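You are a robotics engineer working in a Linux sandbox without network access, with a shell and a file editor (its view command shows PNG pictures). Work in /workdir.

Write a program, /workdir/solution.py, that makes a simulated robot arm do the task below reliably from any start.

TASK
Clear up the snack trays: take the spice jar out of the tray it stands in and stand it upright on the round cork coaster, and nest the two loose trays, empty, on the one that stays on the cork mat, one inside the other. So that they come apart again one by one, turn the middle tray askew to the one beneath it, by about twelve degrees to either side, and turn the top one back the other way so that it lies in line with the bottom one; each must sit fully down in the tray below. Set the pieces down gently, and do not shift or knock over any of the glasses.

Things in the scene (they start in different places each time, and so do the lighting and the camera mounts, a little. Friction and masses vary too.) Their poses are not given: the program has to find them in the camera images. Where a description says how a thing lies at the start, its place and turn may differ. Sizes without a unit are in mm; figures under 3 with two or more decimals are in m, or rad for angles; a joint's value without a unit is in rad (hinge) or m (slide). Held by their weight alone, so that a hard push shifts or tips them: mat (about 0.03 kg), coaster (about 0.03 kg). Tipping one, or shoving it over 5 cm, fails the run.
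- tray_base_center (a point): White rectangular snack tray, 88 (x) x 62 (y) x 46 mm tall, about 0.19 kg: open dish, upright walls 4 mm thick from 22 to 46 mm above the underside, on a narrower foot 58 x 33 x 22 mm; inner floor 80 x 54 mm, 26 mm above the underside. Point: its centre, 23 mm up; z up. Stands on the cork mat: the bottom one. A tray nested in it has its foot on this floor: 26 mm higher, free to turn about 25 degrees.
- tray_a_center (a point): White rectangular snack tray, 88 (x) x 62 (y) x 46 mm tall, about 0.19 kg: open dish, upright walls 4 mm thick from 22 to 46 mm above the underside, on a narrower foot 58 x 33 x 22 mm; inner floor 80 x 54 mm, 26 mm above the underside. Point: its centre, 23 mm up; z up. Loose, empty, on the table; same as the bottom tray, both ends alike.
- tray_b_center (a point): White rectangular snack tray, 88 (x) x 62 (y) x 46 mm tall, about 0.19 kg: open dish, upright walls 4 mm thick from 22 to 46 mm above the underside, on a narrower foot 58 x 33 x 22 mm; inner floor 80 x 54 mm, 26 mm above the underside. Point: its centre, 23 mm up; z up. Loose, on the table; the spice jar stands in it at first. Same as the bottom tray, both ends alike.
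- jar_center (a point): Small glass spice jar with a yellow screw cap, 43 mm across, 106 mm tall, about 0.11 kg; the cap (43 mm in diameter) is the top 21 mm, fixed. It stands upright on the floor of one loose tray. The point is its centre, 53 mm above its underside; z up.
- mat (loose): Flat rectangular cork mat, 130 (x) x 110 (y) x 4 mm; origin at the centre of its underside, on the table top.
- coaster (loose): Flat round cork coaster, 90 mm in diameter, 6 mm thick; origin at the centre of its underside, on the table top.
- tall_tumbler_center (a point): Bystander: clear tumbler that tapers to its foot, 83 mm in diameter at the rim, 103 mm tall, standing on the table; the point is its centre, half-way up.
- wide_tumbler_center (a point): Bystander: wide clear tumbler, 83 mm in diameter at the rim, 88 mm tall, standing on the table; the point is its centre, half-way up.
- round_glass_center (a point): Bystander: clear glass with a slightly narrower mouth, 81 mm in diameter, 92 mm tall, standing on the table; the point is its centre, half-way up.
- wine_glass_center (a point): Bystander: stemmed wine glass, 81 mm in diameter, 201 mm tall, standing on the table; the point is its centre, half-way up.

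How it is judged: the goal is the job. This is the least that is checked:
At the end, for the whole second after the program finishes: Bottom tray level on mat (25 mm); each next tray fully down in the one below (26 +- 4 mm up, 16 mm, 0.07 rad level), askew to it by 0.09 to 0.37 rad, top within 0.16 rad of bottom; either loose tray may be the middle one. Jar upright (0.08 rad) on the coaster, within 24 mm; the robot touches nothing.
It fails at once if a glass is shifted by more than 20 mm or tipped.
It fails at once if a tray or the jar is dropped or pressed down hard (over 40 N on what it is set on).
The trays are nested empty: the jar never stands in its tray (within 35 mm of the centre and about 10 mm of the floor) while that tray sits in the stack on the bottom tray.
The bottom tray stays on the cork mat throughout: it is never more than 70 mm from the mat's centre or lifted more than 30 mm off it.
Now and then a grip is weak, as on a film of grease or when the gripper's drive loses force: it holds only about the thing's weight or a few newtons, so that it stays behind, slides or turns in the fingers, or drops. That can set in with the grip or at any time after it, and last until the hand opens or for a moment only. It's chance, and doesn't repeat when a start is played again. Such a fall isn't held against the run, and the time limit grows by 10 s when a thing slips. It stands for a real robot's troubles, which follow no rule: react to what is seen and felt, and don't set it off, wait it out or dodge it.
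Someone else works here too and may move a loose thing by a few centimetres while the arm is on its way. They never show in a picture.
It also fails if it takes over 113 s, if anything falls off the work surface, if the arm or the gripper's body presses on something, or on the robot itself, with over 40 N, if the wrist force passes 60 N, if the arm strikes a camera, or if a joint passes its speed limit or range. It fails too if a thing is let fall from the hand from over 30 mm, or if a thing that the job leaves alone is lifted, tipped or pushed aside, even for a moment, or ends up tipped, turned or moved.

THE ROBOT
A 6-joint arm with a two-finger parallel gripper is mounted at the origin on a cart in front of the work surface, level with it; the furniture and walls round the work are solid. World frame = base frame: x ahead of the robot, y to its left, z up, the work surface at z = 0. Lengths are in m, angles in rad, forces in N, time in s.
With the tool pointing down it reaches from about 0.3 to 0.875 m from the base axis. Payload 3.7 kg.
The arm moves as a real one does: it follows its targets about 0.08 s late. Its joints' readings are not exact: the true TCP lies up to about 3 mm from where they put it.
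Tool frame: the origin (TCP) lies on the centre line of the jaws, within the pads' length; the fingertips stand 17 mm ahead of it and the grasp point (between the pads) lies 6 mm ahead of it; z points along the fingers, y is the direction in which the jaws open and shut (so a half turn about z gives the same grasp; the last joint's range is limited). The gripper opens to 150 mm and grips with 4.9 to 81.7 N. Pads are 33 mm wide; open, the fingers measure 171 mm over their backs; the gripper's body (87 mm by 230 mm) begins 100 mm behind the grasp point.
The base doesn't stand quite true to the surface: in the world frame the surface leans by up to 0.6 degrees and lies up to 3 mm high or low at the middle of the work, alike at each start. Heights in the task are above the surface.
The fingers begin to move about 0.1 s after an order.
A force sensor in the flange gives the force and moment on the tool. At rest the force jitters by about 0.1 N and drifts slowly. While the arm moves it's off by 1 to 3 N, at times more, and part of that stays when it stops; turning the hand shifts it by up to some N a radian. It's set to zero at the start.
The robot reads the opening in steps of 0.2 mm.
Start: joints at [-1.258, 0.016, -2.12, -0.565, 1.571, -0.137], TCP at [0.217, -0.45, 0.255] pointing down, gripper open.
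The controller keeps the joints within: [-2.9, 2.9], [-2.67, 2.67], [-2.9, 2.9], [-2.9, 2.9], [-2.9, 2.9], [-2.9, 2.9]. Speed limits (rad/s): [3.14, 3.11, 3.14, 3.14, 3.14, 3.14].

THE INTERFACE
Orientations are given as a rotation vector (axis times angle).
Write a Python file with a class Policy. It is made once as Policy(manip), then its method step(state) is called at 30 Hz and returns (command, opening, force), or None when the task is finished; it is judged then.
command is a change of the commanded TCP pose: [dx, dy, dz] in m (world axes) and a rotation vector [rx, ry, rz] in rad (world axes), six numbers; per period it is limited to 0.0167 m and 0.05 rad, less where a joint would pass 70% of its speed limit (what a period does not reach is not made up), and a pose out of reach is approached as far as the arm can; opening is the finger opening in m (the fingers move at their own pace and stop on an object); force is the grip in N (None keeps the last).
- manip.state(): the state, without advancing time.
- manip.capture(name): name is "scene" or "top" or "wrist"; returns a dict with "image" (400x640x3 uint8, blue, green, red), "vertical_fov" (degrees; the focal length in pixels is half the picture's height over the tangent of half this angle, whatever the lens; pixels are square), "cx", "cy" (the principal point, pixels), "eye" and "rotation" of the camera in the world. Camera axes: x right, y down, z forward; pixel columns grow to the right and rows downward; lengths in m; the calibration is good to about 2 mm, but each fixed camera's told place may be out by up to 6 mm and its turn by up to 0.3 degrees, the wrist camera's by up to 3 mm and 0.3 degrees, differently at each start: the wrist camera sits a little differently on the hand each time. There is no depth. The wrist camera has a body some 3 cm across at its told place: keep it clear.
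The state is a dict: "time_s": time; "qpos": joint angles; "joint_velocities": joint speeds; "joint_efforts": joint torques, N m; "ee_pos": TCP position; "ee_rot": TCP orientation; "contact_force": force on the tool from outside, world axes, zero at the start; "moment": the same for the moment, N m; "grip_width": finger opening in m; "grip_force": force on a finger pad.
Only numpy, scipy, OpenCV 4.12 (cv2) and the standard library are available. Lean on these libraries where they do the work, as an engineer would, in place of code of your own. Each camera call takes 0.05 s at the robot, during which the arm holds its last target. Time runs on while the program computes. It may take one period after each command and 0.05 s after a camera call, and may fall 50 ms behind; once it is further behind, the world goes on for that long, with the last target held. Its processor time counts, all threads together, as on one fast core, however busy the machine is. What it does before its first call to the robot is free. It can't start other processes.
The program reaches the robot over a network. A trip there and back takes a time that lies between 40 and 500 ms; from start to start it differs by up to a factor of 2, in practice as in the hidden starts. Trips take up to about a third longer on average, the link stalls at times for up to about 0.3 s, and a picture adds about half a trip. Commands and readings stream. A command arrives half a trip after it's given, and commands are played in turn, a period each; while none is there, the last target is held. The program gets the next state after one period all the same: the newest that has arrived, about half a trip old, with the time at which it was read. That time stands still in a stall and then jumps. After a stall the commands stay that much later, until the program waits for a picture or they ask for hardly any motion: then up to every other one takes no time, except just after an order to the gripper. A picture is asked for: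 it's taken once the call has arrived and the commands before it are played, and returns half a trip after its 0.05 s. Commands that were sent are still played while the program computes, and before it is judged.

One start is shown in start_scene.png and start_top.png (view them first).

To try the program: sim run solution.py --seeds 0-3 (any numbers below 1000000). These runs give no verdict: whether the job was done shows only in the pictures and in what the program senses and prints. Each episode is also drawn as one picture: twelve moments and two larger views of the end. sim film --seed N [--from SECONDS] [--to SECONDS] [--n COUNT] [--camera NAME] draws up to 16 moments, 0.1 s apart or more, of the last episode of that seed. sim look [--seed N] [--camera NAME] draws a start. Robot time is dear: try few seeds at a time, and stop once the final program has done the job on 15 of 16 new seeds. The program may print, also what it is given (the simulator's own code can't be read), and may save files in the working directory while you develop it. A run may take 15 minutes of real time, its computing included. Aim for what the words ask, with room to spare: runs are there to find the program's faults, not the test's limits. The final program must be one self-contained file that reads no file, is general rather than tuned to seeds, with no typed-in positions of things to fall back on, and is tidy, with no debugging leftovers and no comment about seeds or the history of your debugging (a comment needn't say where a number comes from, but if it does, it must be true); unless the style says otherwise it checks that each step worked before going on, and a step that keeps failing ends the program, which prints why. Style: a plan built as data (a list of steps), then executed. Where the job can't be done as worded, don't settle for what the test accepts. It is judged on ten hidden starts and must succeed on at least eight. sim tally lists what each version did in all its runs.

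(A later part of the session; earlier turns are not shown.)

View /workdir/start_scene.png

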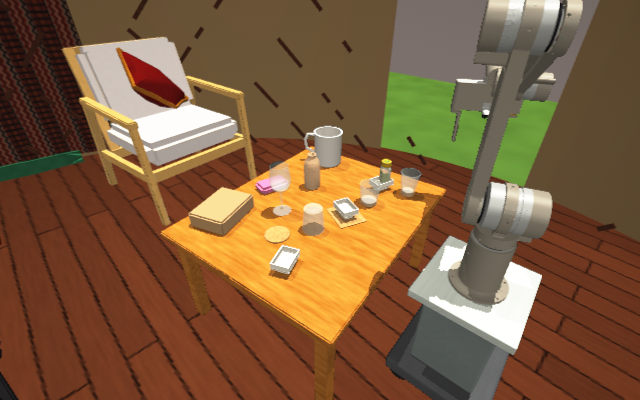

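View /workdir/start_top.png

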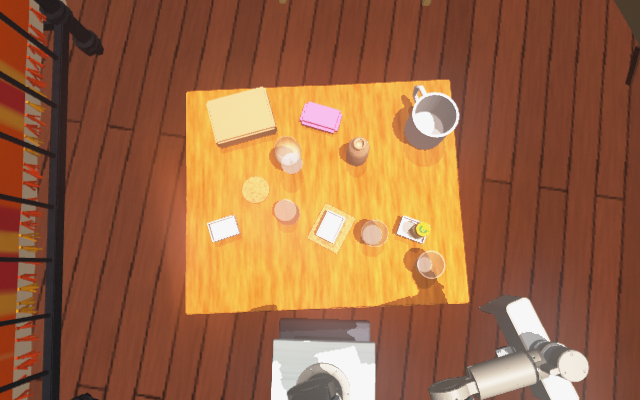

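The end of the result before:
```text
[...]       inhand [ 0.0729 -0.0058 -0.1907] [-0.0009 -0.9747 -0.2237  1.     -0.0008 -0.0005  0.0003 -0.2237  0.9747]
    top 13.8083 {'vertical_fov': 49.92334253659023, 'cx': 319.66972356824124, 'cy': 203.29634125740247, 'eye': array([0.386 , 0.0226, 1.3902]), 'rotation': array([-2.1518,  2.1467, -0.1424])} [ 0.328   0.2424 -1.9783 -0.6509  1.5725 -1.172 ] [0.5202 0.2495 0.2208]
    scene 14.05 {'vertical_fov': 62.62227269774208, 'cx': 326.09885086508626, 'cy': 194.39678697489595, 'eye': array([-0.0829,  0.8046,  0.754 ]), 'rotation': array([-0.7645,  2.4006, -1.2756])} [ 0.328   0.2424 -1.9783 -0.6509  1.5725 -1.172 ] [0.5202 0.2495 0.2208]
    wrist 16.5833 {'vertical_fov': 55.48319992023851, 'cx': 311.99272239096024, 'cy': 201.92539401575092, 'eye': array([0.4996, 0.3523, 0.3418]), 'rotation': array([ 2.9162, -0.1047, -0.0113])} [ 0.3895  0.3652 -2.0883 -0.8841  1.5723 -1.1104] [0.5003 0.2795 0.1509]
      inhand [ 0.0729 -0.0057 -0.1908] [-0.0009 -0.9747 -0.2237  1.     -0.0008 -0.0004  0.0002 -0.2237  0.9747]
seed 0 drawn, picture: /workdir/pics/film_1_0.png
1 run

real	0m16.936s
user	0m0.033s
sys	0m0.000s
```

```bash
cd /workdir; python3 -c "
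import cv2,numpy as np,pickle
caps,log=pickle.load(open('data/probe.pkl','rb'))
ims=[c['image'] for n,c,s in caps[3:]]
ims=ims[:9]
cv2.imwrite('m.png',np.vstack([np.hstack(ims[i:i+3]) for i in (0,3,6)]))
cv2.imwrite('m2.png',caps[-1][1]['image'])
np.set_printoptions(precision=4,suppress=True,linewidth=200)
for s,p in log[::6]: print(round(s['time_s'],3),p,s['ee_pos']-p,s['contact_force'],s['grip_width'],s['grip_force'])
"
```

View /workdir/m.png

View /workdir/pics/film_1_0.png

```text
0.0 [ 0.2172 -0.4497  0.2548] [0. 0. 0.] [0. 0. 0.] 0.150054 0.0
0.867 [ 0.2183 -0.4488  0.2548] [-0.0011 -0.0009 -0.    ] [-0.0051 -0.0361 -0.2035] 0.150054 0.0
1.067 [ 0.2246 -0.4434  0.2549] [-0.0068 -0.006  -0.0001] [-0.285   0.3244 -0.076 ] 0.150054 0.0
1.275 [ 0.239  -0.4311  0.2553] [-0.015  -0.0135  0.0001] [-1.3226 -0.4356  0.4813] 0.150054 0.0
1.475 [ 0.2616 -0.4117  0.2558] [-0.0237 -0.0212  0.0003] [-1.8535  0.1831 -0.2736] 0.150054 0.0
1.675 [ 0.2911 -0.3863  0.2564] [-0.031  -0.0275  0.0002] [-2.952  -0.5468 -0.2628] 0.150054 0.0
1.875 [ 0.3249 -0.3574  0.2572] [-0.0358 -0.0315  0.0002] [-2.9283 -0.145  -0.4842] 0.150054 0.0
2.067 [ 0.3596 -0.3276  0.258 ] [-0.0384 -0.0334 -0.    ] [-4.5449 -1.4095 -1.1136] 0.150054 0.0
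2.267 [ 0.3916 -0.3001  0.2587] [-0.0361 -0.0306  0.0005] [-6.4279 -0.022   0.7662] 0.150054 0.0
2.475 [ 0.418  -0.2775  0.2593] [-0.0287 -0.0241  0.0007] [-7.5544 -1.135  -0.7423] 0.150054 0.0
2.675 [ 0.4365 -0.2616  0.2597] [-0.0203 -0.0169  0.0008] [-7.2701 -1.3259 -0.7321] 0.150054 0.0
2.875 [ 0.4467 -0.2529  0.2599] [-0.0111 -0.0096  0.0008] [-7.5368 -2.949  -0.5788] 0.150054 0.0
3.067 [ 0.4499 -0.2501  0.26  ] [-0.0039 -0.0038  0.0007] [-7.4619 -2.5712 -0.4123] 0.150054 0.0
3.267 [ 0.45 -0.25  0.26] [-0.0003 -0.0008  0.0007] [-8.3562 -3.1804  0.3987] 0.150054 0.0
3.717 [ 0.45 -0.25  0.26] [ 0.0001 -0.0006  0.0008] [-9.0628 -3.067  -0.3498] 0.150054 0.0
3.933 [ 0.4515 -0.25    0.2582] [-0.0013 -0.0005  0.0024] [-9.3067 -3.2098 -0.5573] 0.149698 0.0
4.133 [ 0.4574 -0.25    0.2511] [-0.0061 -0.0004  0.008 ] [-8.55   -4.2032  0.1381] 0.120684 0.0
4.325 [ 0.4678 -0.25    0.2386] [-0.0107 -0.0008  0.015 ] [-9.8192 -2.9221 -0.4355] 0.088822 0.0
4.525 [ 0.4802 -0.25    0.2238] [-0.0133 -0.0005  0.0172] [-8.4578 -2.5646  0.1348] 0.08508399999999999 0.0
4.733 [ 0.4911 -0.25    0.2107] [-0.0122 -0.      0.0138] [-8.2689 -3.5092  0.2106] 0.08508399999999999 0.0
4.933 [ 0.4979 -0.25    0.2025] [-0.0075 -0.0002  0.009 ] [-7.9703 -1.922  -0.3292] 0.08508399999999999 0.0
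5.125 [ 0.5  -0.25  0.2 ] [-0.0026 -0.0003  0.0035] [-9.646  -3.3215 -0.7798] 0.08508399999999999 0.0
5.333 [ 0.5  -0.25  0.2 ] [ 0.     -0.0005  0.0009] [-8.7234 -3.0529 -0.4253] 0.08508399999999999 0.0
6.283 [ 0.5    -0.2498  0.2   ] [ 0.0002 -0.0007  0.0007] [-8.8486 -3.0504 -0.5901] 0.08508399999999999 0.0
6.483 [ 0.5    -0.2394  0.2   ] [ 0.0003 -0.0109  0.0007] [-8.8362 -3.2773 -0.1569] 0.08508399999999999 0.0
6.683 [ 0.5    -0.2055  0.2   ] [ 0.0004 -0.0354  0.    ] [-7.3218 -4.0253 -0.0648] 0.08508399999999999 0.0
6.883 [ 0.5    -0.1508  0.2   ] [ 0.0002 -0.0565  0.0004] [-7.1105 -4.0545  1.6035] 0.08508399999999999 0.0
7.075 [ 0.5    -0.0891  0.2   ] [ 0.0001 -0.0665  0.0006] [-8.2868 -3.5095  1.0373] 0.08508399999999999 0.0
7.275 [ 0.5    -0.0372  0.2   ] [-0.     -0.0565  0.0008] [-8.478  -3.9669 -1.306 ] 0.08508399999999999 0.0
7.483 [ 0.5    -0.0074  0.2   ] [-0.0001 -0.0314  0.0009] [-8.4417 -1.8789 -0.3169] 0.08508399999999999 0.0
7.683 [ 0.5 -0.   0.2] [-0.0001 -0.0081  0.0008] [-9.5031 -2.5086 -0.0649] 0.08508399999999999 0.0
7.875 [0.5 0.  0.2] [-0.     -0.0004  0.0008] [-8.0512 -2.7878 -0.1123] 0.08508399999999999 0.0
8.333 [0.5    0.     0.1993] [-0.     -0.0004  0.0015] [-7.9381 -3.6197 -0.1492] 0.08508399999999999 0.0
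8.533 [0.5   0.    0.187] [ 0.0004 -0.0005  0.0139] [-8.1489 -2.6848 -0.2579] 0.08508399999999999 0.0
8.742 [0.5  0.   0.16] [ 0.0012 -0.0006  0.0305] [-7.6788 -2.8303  0.6546] 0.08508399999999999 0.0
8.942 [0.5   0.    0.133] [ 0.0006 -0.0005  0.0306] [-10.227   -3.8651  -0.1215] 0.08508399999999999 0.0
9.142 [0.5    0.     0.1207] [-0.0003 -0.0004  0.0142] [-7.6771 -2.9566  0.1546] 0.08508399999999999 0.0
9.342 [ 0.5  -0.    0.12] [-0.0006 -0.0004  0.0005] [-7.6288 -2.5917 -0.5829] 0.08508399999999999 0.0
9.808 [ 0.5  -0.    0.12] [ 0.0003 -0.0006  0.0007] [-8.5851 -3.8036 -0.3038] 0.08508399999999999 0.0
10.008 [ 0.5    -0.      0.1287] [ 0.0003 -0.0006 -0.0077] [-8.8583 -3.5702 -0.8279] 0.08508399999999999 0.0
10.208 [ 0.5    -0.      0.1576] [-0.0011 -0.0004 -0.0294] [-9.5781 -2.7601 -1.8277] 0.08508399999999999 0.0
10.4 [ 0.5    -0.      0.1938] [-0.0005 -0.0005 -0.0389] [-8.7456 -2.1479 -0.5662] 0.08508399999999999 0.0
10.608 [ 0.5    -0.      0.2165] [ 0.0004 -0.0006 -0.0225] [-7.8044 -4.1838 -0.1083] 0.08508399999999999 0.0
10.808 [ 0.5  -0.    0.22] [ 0.001  -0.0007 -0.0014] [-8.8981 -3.7936  0.6217] 0.08508399999999999 0.0
10.992 [ 0.5  -0.    0.22] [ 0.0002 -0.0006  0.0013] [-8.3666 -2.6827 -1.246 ] 0.08508399999999999 0.0
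11.208 [0.5001 0.0013 0.22  ] [-0.0001 -0.0018  0.0007] [-8.6252 -2.8904 -1.2995] 0.08508399999999999 0.0
11.408 [0.5009 0.0115 0.22  ] [-0.0009 -0.0113  0.0005] [-8.4067 -4.0277 -1.3568] 0.08508399999999999 0.0
11.6 [0.5028 0.0354 0.22  ] [-0.0019 -0.026   0.0007] [-9.7384 -4.0211  0.2961] 0.08508399999999999 0.0
11.808 [0.5058 0.0723 0.22  ] [-0.003  -0.0398  0.0007] [-10.2312  -5.8803   0.0571] 0.08508399999999999 0.0
12.008 [0.5094 0.1172 0.22  ] [-0.0037 -0.0488  0.0008] [-10.3213  -7.8926  -1.5861] 0.08508399999999999 0.0
12.208 [0.5131 0.1633 0.22  ] [-0.0039 -0.0503  0.0008] [ -9.8532 -10.2836   0.5324] 0.08508399999999999 0.0
12.4 [0.5163 0.2035 0.22  ] [-0.0036 -0.046   0.0007] [-11.3379  -9.6588  -2.0313] 0.08508399999999999 0.0
12.608 [0.5186 0.2321 0.22  ] [-0.0025 -0.0316  0.0007] [ -9.4613 -10.8365  -0.1345] 0.08508399999999999 0.0
12.8 [0.5197 0.2467 0.22  ] [-0.0014 -0.0173  0.0006] [ -8.2674 -12.7852  -0.3796] 0.08508399999999999 0.0
12.992 [0.52 0.25 0.22] [-0.0005 -0.0047  0.0005] [ -7.4802 -14.7568  -0.2655] 0.08508399999999999 0.0
13.208 [0.52 0.25 0.22] [ 0.     -0.0005  0.0006] [ -7.1992 -14.5459  -0.1268] 0.08508399999999999 0.0
14.15 [0.52   0.25   0.2199] [ 0.0002 -0.0005  0.0009] [ -7.4951 -14.7152  -0.3017] 0.08508399999999999 0.0
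14.35 [0.5195 0.2508 0.2181] [ 0.0007 -0.0013  0.0026] [ -7.3698 -14.9753  -0.0818] 0.07903199999999999 0.0
14.55 [0.5179 0.2531 0.2128] [ 0.0022 -0.0029  0.0069] [ -7.5278 -14.9489  -0.0247] 0.04539 0.0
14.742 [0.5153 0.2571 0.2035] [ 0.0031 -0.0048  0.0109] [ -7.2971 -14.7681  -0.3406] 0.011569999999999999 0.0
14.95 [0.5119 0.2622 0.1915] [ 0.004  -0.0061  0.014 ] [ -7.5421 -14.3939  -0.1404] 0.000534 0.0
15.158 [0.5081 0.2678 0.1785] [ 0.0041 -0.0064  0.0145] [ -8.0461 -14.4401  -0.434 ] 0.000534 0.0
15.358 [0.5047 0.2729 0.1665] [ 0.0037 -0.006   0.0135] [ -6.9311 -15.0069  -0.7584] 0.000534 0.0
15.542 [0.5021 0.2769 0.1572] [ 0.0032 -0.0052  0.0115] [ -7.4116 -15.2035  -0.2977] 0.000534 0.0
15.758 [0.5005 0.2792 0.1519] [ 0.0018 -0.003   0.0065] [ -6.0898 -13.9008  -0.4449] 0.000534 0.0
15.95 [0.5    0.28   0.1501] [ 0.0008 -0.0014  0.0029] [ -7.1579 -13.4036  -0.2373] 0.000534 0.0
16.15 [0.5  0.28 0.15] [ 0.0002 -0.0006  0.001 ] [ -7.2938 -14.091   -0.3219] 0.000534 0.0
```

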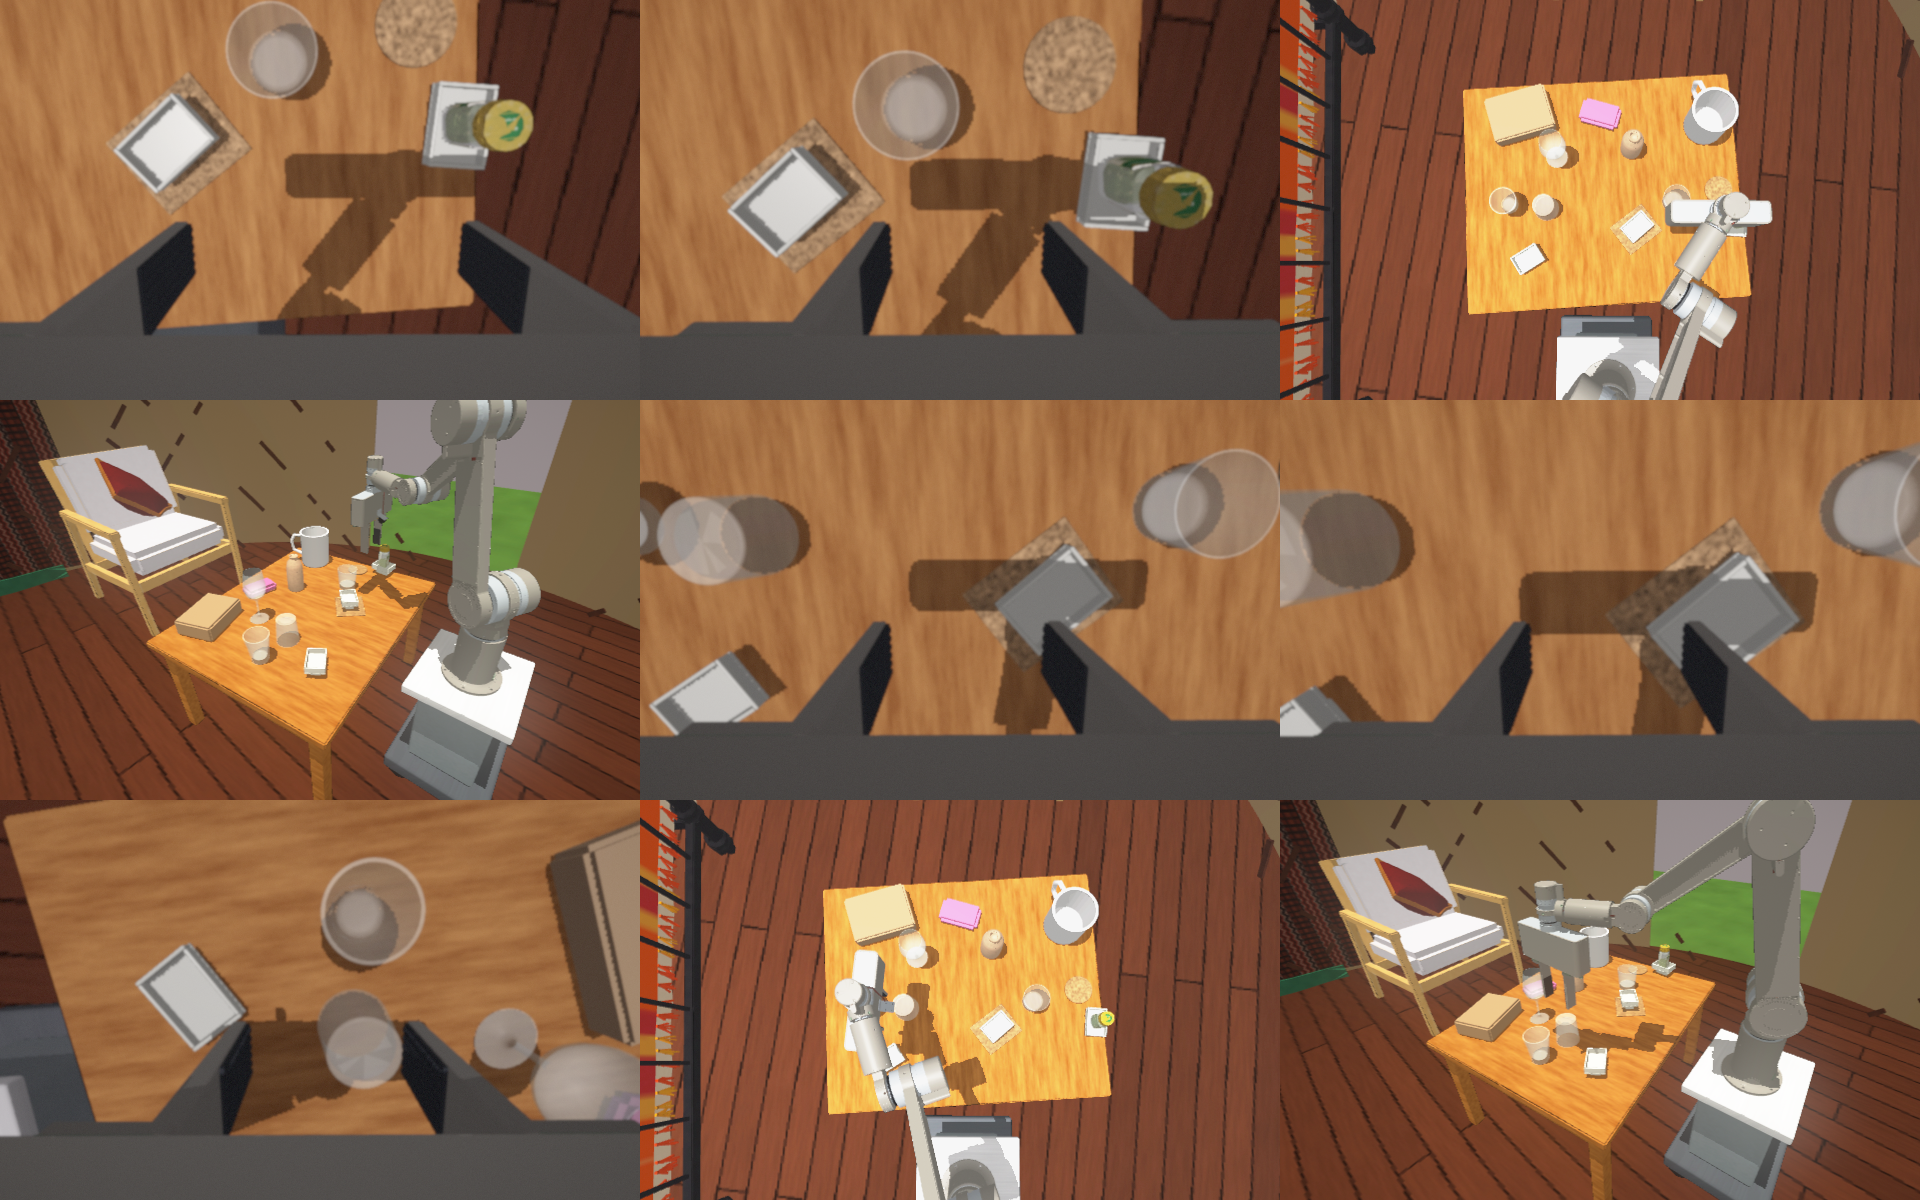

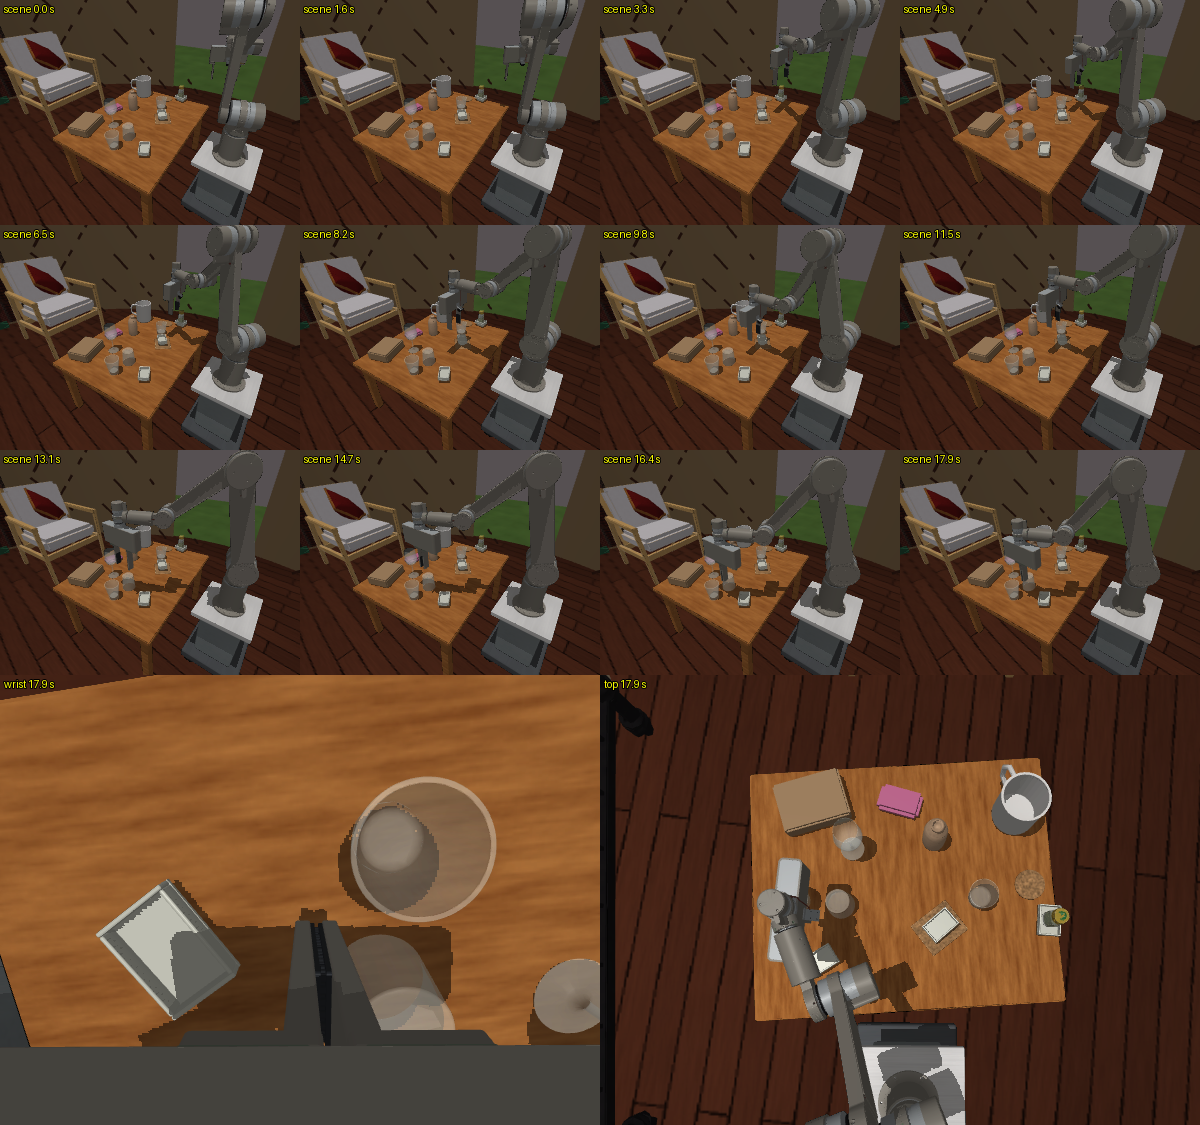

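```bash
cd /workdir; time (for s in $(seq 0 39); do for c in top scene; do f=$(sim look --seed $s --camera $c | awk '{print $2}'); mv $f data/${c}_$s.png; done; done)
cat > dev/v1.py <<'E'
import cv2,numpy as np
rows=[]
for s in (0,2,6,9):
    im=cv2.imread(f'data/top_{s}.png')[60:330,165:485].astype(np.float32)
    b,g,r=cv2.split(im)
    a=np.clip((b/(r+1))*255,0,255); c=np.clip(((b+1)/(g+1)-.2)*400,0,255)
    rows.append(np.vstack([cv2.resize(x.astype(np.uint8),None,fx=1.5,fy=1.5,interpolation=cv2.INTER_CUBIC) for x in (im,cv2.merge([a]*3),cv2.merge([c]*3))]))
cv2.imwrite('m.png',np.hstack(rows))
E
python3 dev/v1.py
```

View /workdir/m.png

```text

real	1m27.088s
user	0m2.159s
sys	0m0.522s
```

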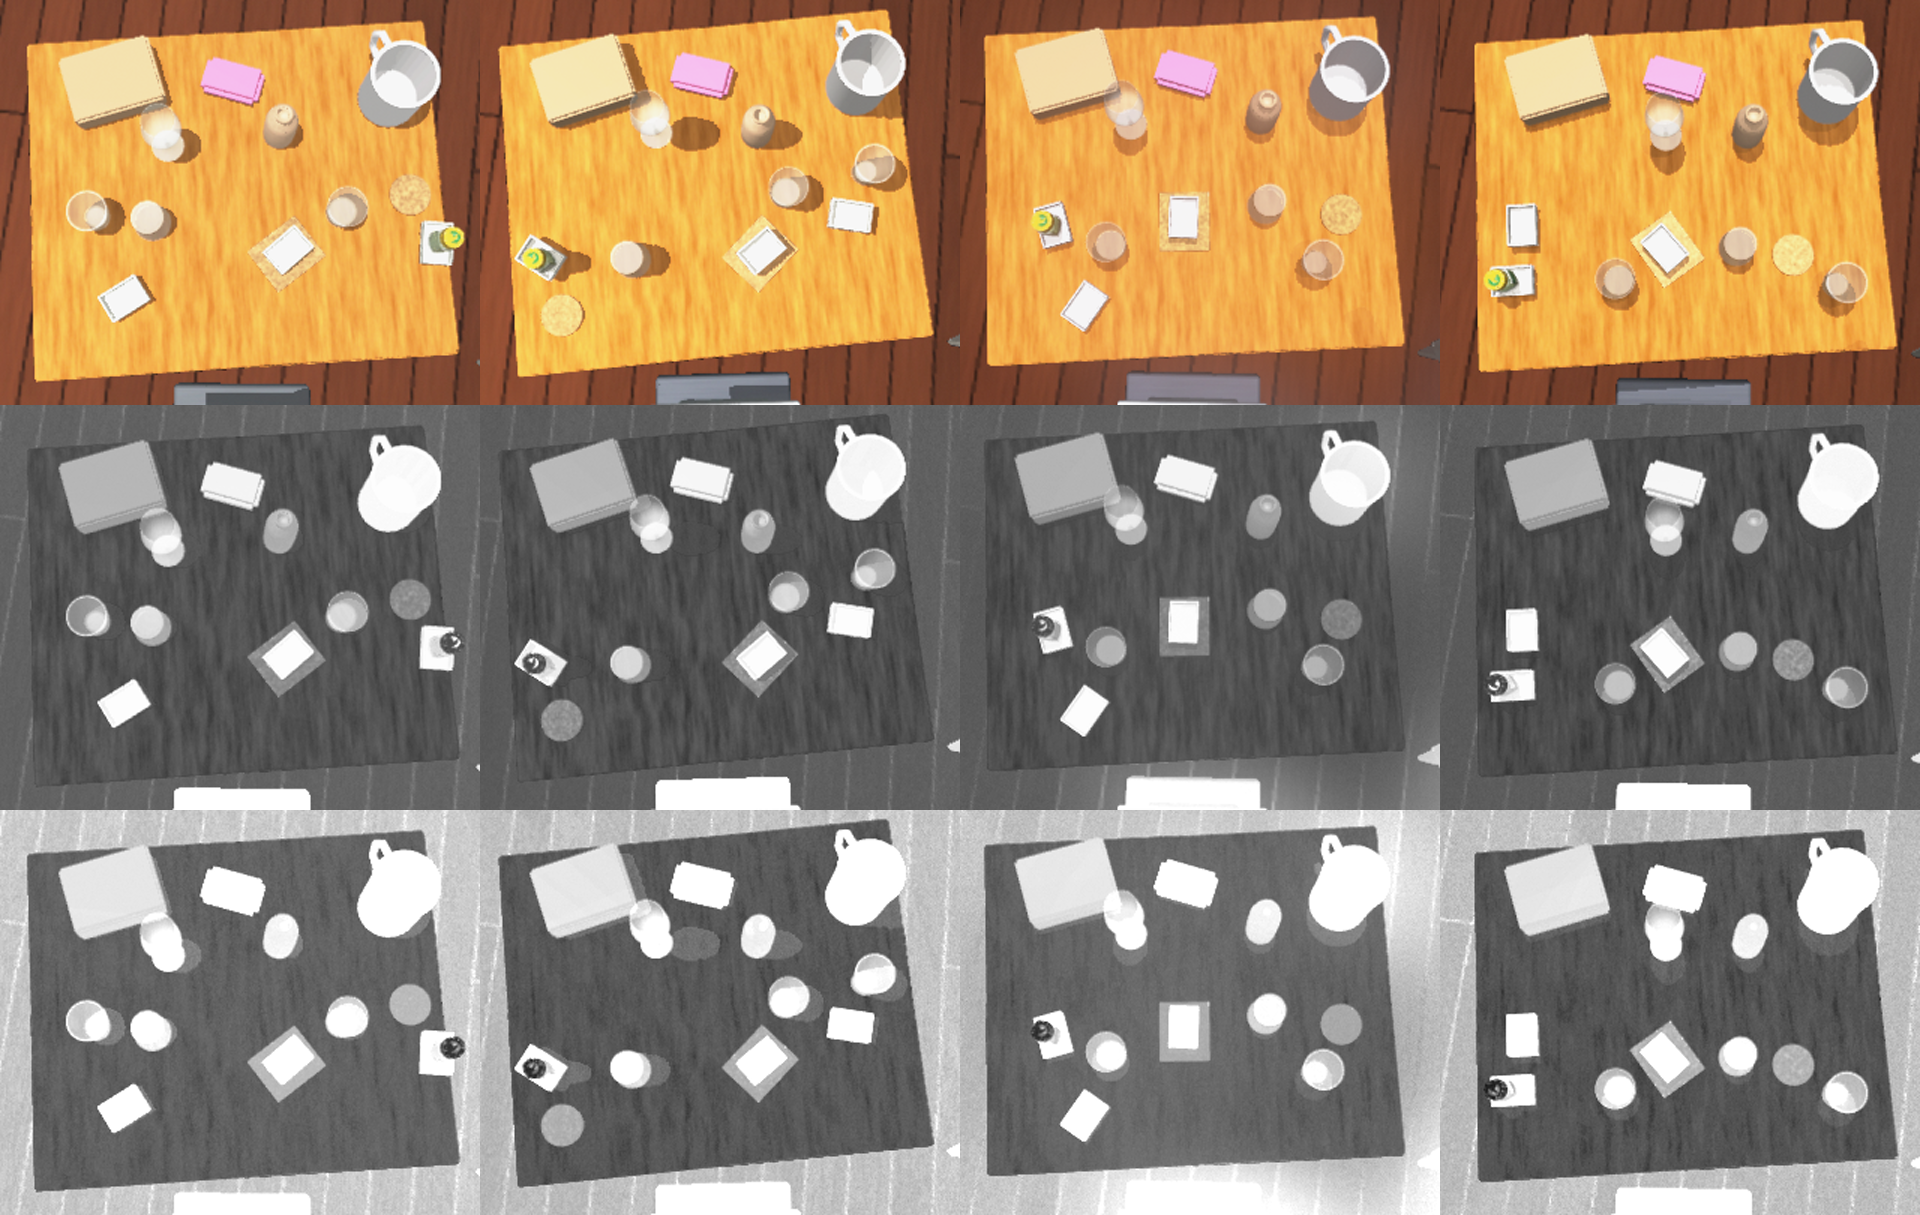

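```bash
cd /workdir; cat > dev/v2.py <<'E'
import cv2,numpy as np,pickle
def f(im):
    b,g,r=cv2.split(im.astype(np.float32)); return np.clip((b/(r+1))*230,0,255).astype(np.uint8)
ims=[f(cv2.imread(f'data/top_{s}.png')[65:325,170:485]) for s in range(36)]
cv2.imwrite('m.png',np.vstack([np.hstack(ims[i:i+6]) for i in range(0,36,6)]))
caps,log=pickle.load(open('data/probe.pkl','rb'))
ims=[f(c['image']) for n,c,s in caps[3:] if n=='wrist']+[f(cv2.imread(f'data/scene_{s}.png')) for s in (0,2,6)]
cv2.imwrite('m2.png',np.vstack([np.hstack(ims[i:i+3]) for i in (0,3,6)]))
E
python3 dev/v2.py
```

View /workdir/m.png

View /workdir/m2.png

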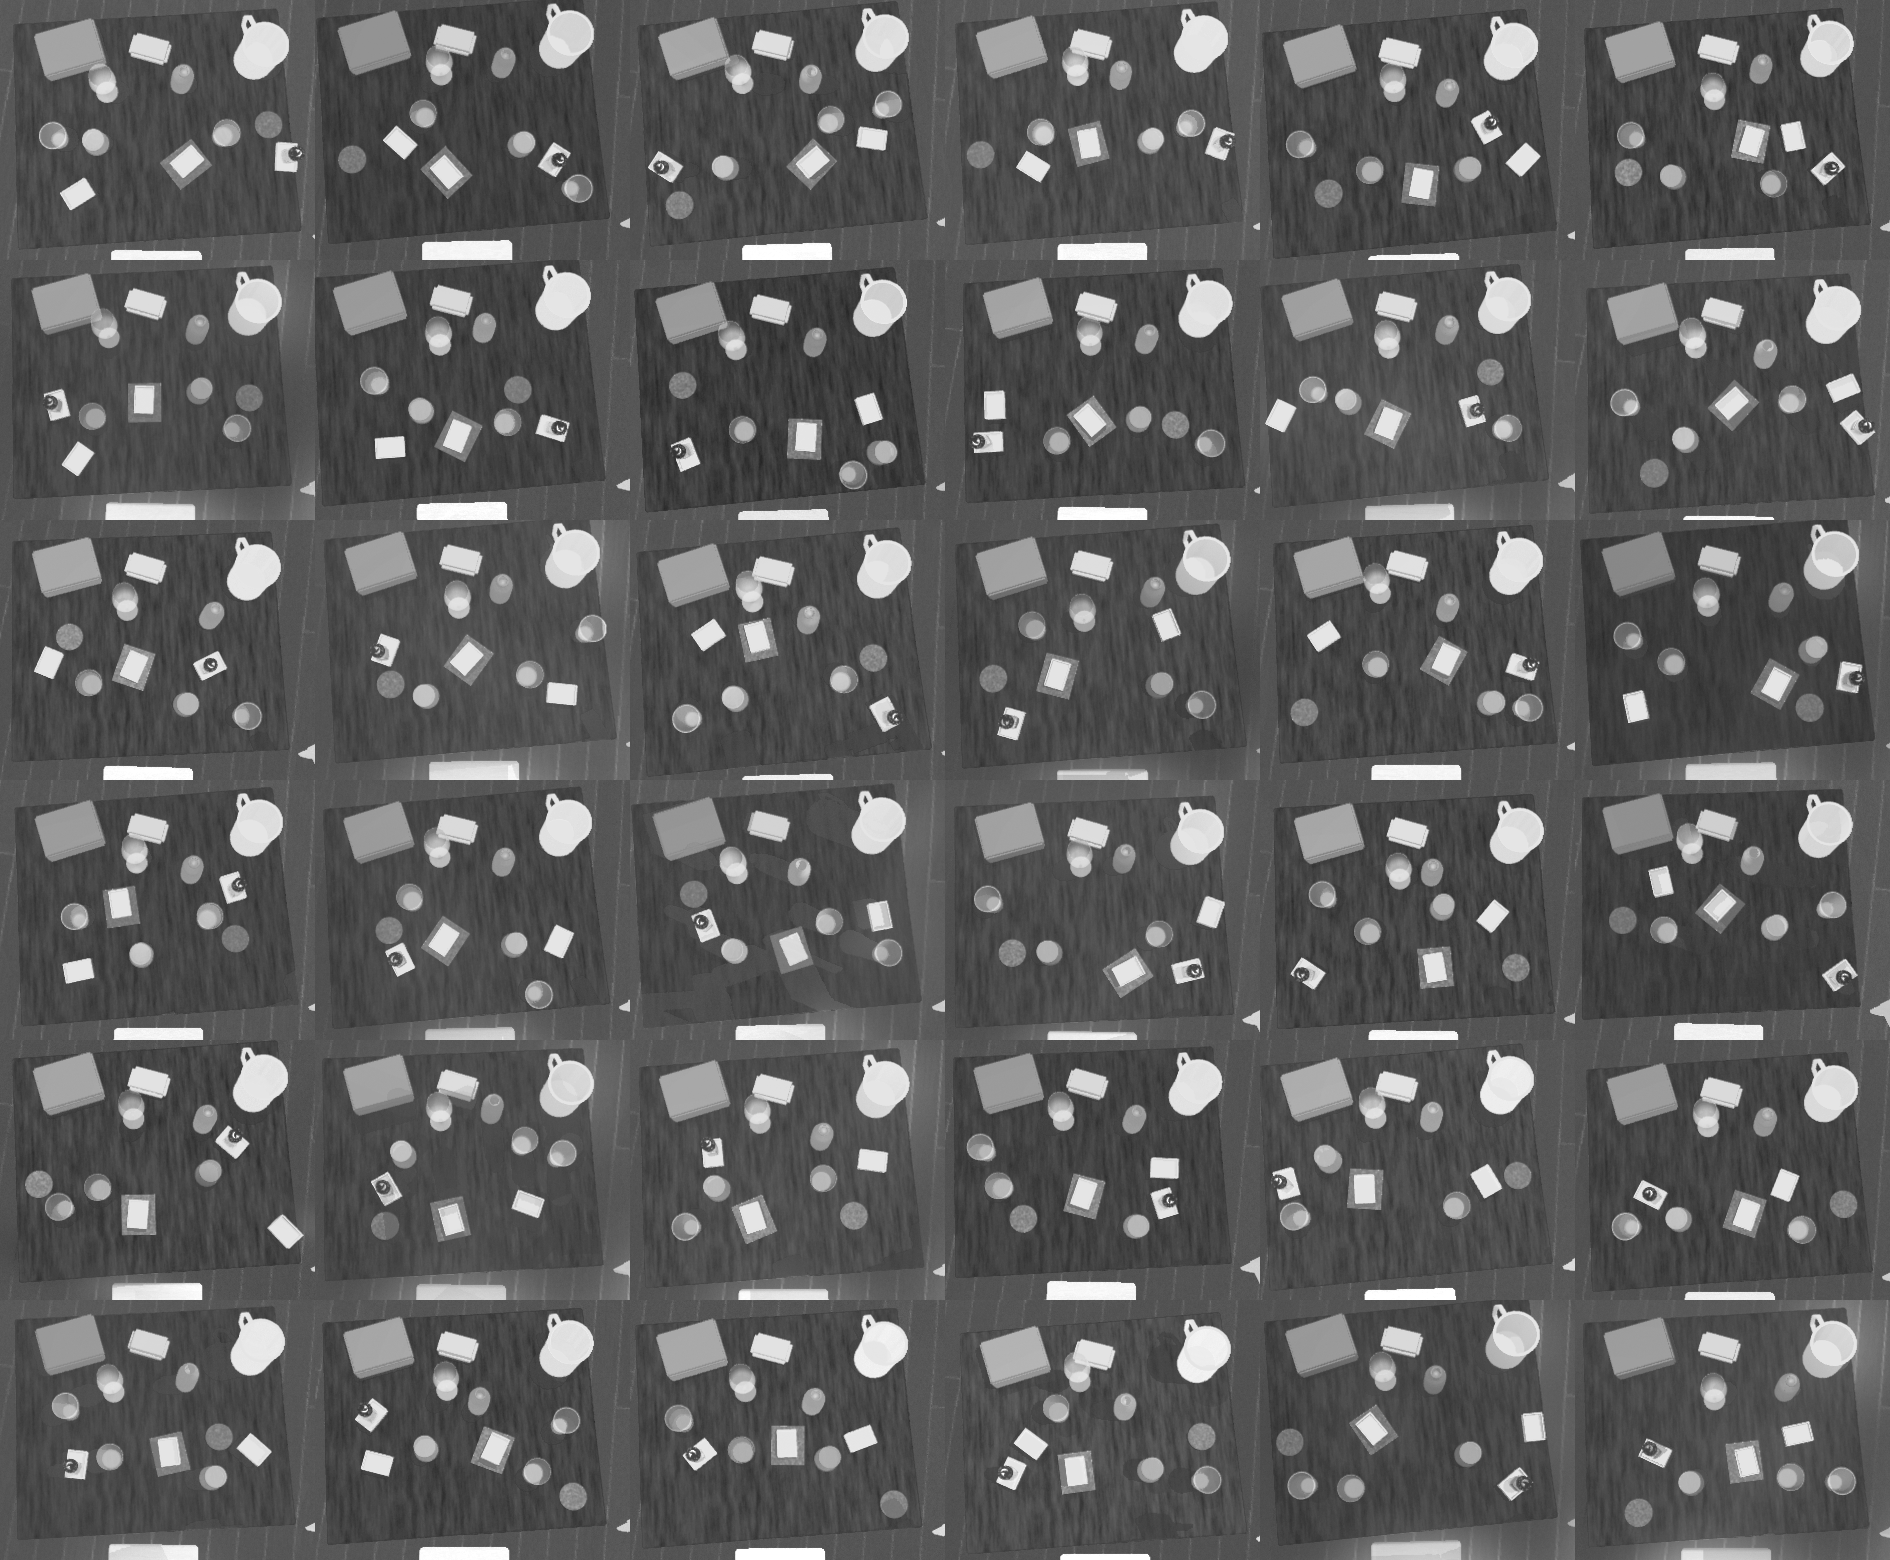

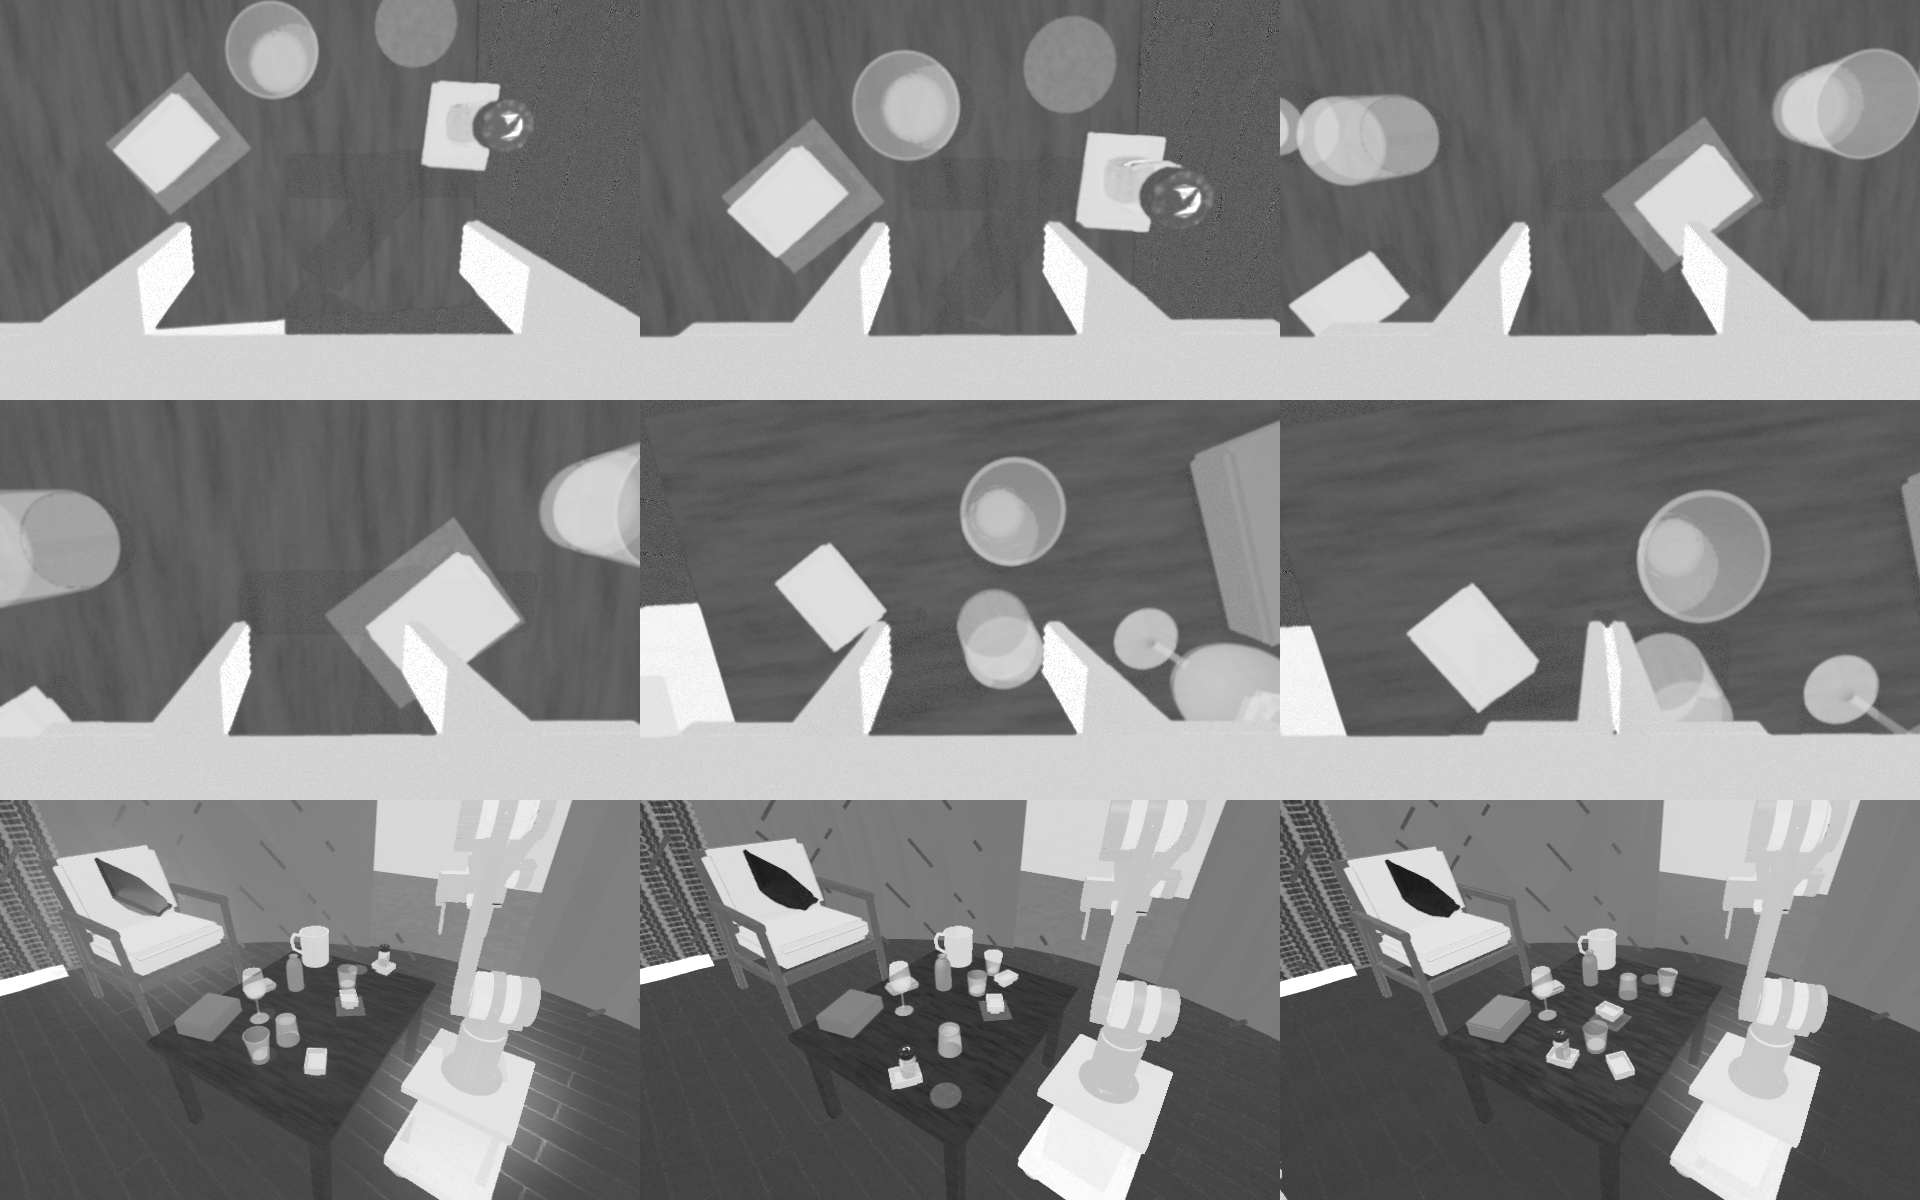

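```bash
cd /workdir; cat > dev/v3.py <<'E'
import cv2,numpy as np,pickle
from scipy.spatial.transform import Rotation as R
caps,log=pickle.load(open('data/probe.pkl','rb'))
W=[c for c in caps if c[0]=='wrist']
z=lambda im,f:cv2.resize(im,None,fx=f,fy=f,interpolation=cv2.INTER_CUBIC)
a=z(W[2][1]['image'][120:270,70:220],4);b=z(W[2][1]['image'][110:260,430:580],4);c=z(W[6][1]['image'][170:320,120:270],4)
def yel(im):
    b,g,r=cv2.split(im.astype(np.float32)); return cv2.merge([np.clip(x,0,255).astype(np.uint8) for x in [(2*g-r-b)/(np.maximum(r,g)+5)*300]*3])
d=z(yel(W[2][1]['image'])[110:260,430:580],4)
e=z(yel(cv2.imread('data/top_2.png'))[50:350,170:470],2);f=z(yel(cv2.imread('data/top_6.png'))[50:350,170:470],2)
cv2.imwrite('m.png',np.vstack([np.hstack([a,b,c]),np.hstack([d,e,f])]))
im=W[2][1]['image']; print(im[200,560:580:2],im[100,100],im[200,150], im[60,430])
for s in (2,6,17,9):
    im=cv2.imread(f'data/top_{s}.png').astype(float); b,g,r=cv2.split(im); y=((2*g-r-b)/(np.maximum(r,g)+5))[70:320,180:480]; print(s,np.percentile(y,[50,90,99,99.8,99.9,100]).round(2), im[200,300])
# straightness
im=W[5][1]['image'].astype(float); g=im[...,1]/(im[...,2]+1)
for cam,im,rows,cols in (('w',W[2][1]['image'],(0,120),(490,520)),):
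    pass
im=W[0][1]['image'][...,2].astype(float)
pts=[(x,40+np.argmax(np.diff(im[40:170,x]))) for x in range(2,255,6)]; pts=np.array(pts); print(np.polyfit(pts[:,0],pts[:,1],2))
im=caps[0][1]['image'][...,1].astype(float)
pts=np.array([(y,170+np.argmax(np.diff(im[y,170:200]))) for y in range(95,305,3)]); print(np.polyfit(pts[:,0],pts[:,1],2))
im=W[3][1]['image'].astype(float); p=im[...,0]/im[...,2]
print([(x,250+np.argmax(p[250:,x]>.7)) for x in (0,20,60,100,250,320,400,560,600,639)])
# table corners
c=caps[0][1]; f=200/np.tan(np.radians(c['vertical_fov']/2)); Rm=R.from_rotvec(c['rotation']).as_matrix()
for u in [(184,90),(447,74),(471,295),(189,314)]:
    d=Rm@np.array([(u[0]-c['cx'])/f,(u[1]-c['cy'])/f,1]); print(c['eye']-d*c['eye'][2]/d[2])
E
python3 dev/v3.py
```

View /workdir/m.png

```text
[[ 42  67  48]
 [ 48  85  92]
 [ 61 103 117]
 [ 89 142 160]
 [ 99 155 172]
 [ 88 143 163]
 [ 50  79 106]
 [ 30  41  76]
 [ 26  38  72]
 [ 23  32  59]] [ 58 101 157] [211 213 216] [ 91 121 153]
2 [0.13 0.24 0.31 0.35 0.58 0.99] [ 76. 185. 246.]
6 [0.06 0.14 0.2  0.27 0.53 0.82] [124. 196. 238.]
17 [0.02 0.09 0.15 0.28 0.5  0.88] [ 66. 162. 241.]
9 [0.11 0.2  0.26 0.42 0.59 1.04] [ 83. 195. 246.]
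[-6.78018333e-04  4.64194862e-01  5.96832018e+01]
[-1.80585264e-05  2.83105758e-02  1.79801106e+02]
[(0, np.int64(337)), (20, np.int64(297)), (60, np.int64(270)), (100, np.int64(261)), (250, np.int64(254)), (320, np.int64(336)), (400, np.int64(250)), (560, np.int64(321)), (600, np.int64(321)), (639, np.int64(324))]
[0.96316349 0.48922808 0.        ]
[ 1.02120545 -0.4040363   0.        ]
[ 0.28396983 -0.45236187  0.        ]
[0.22253769 0.43970856 0.        ]
```

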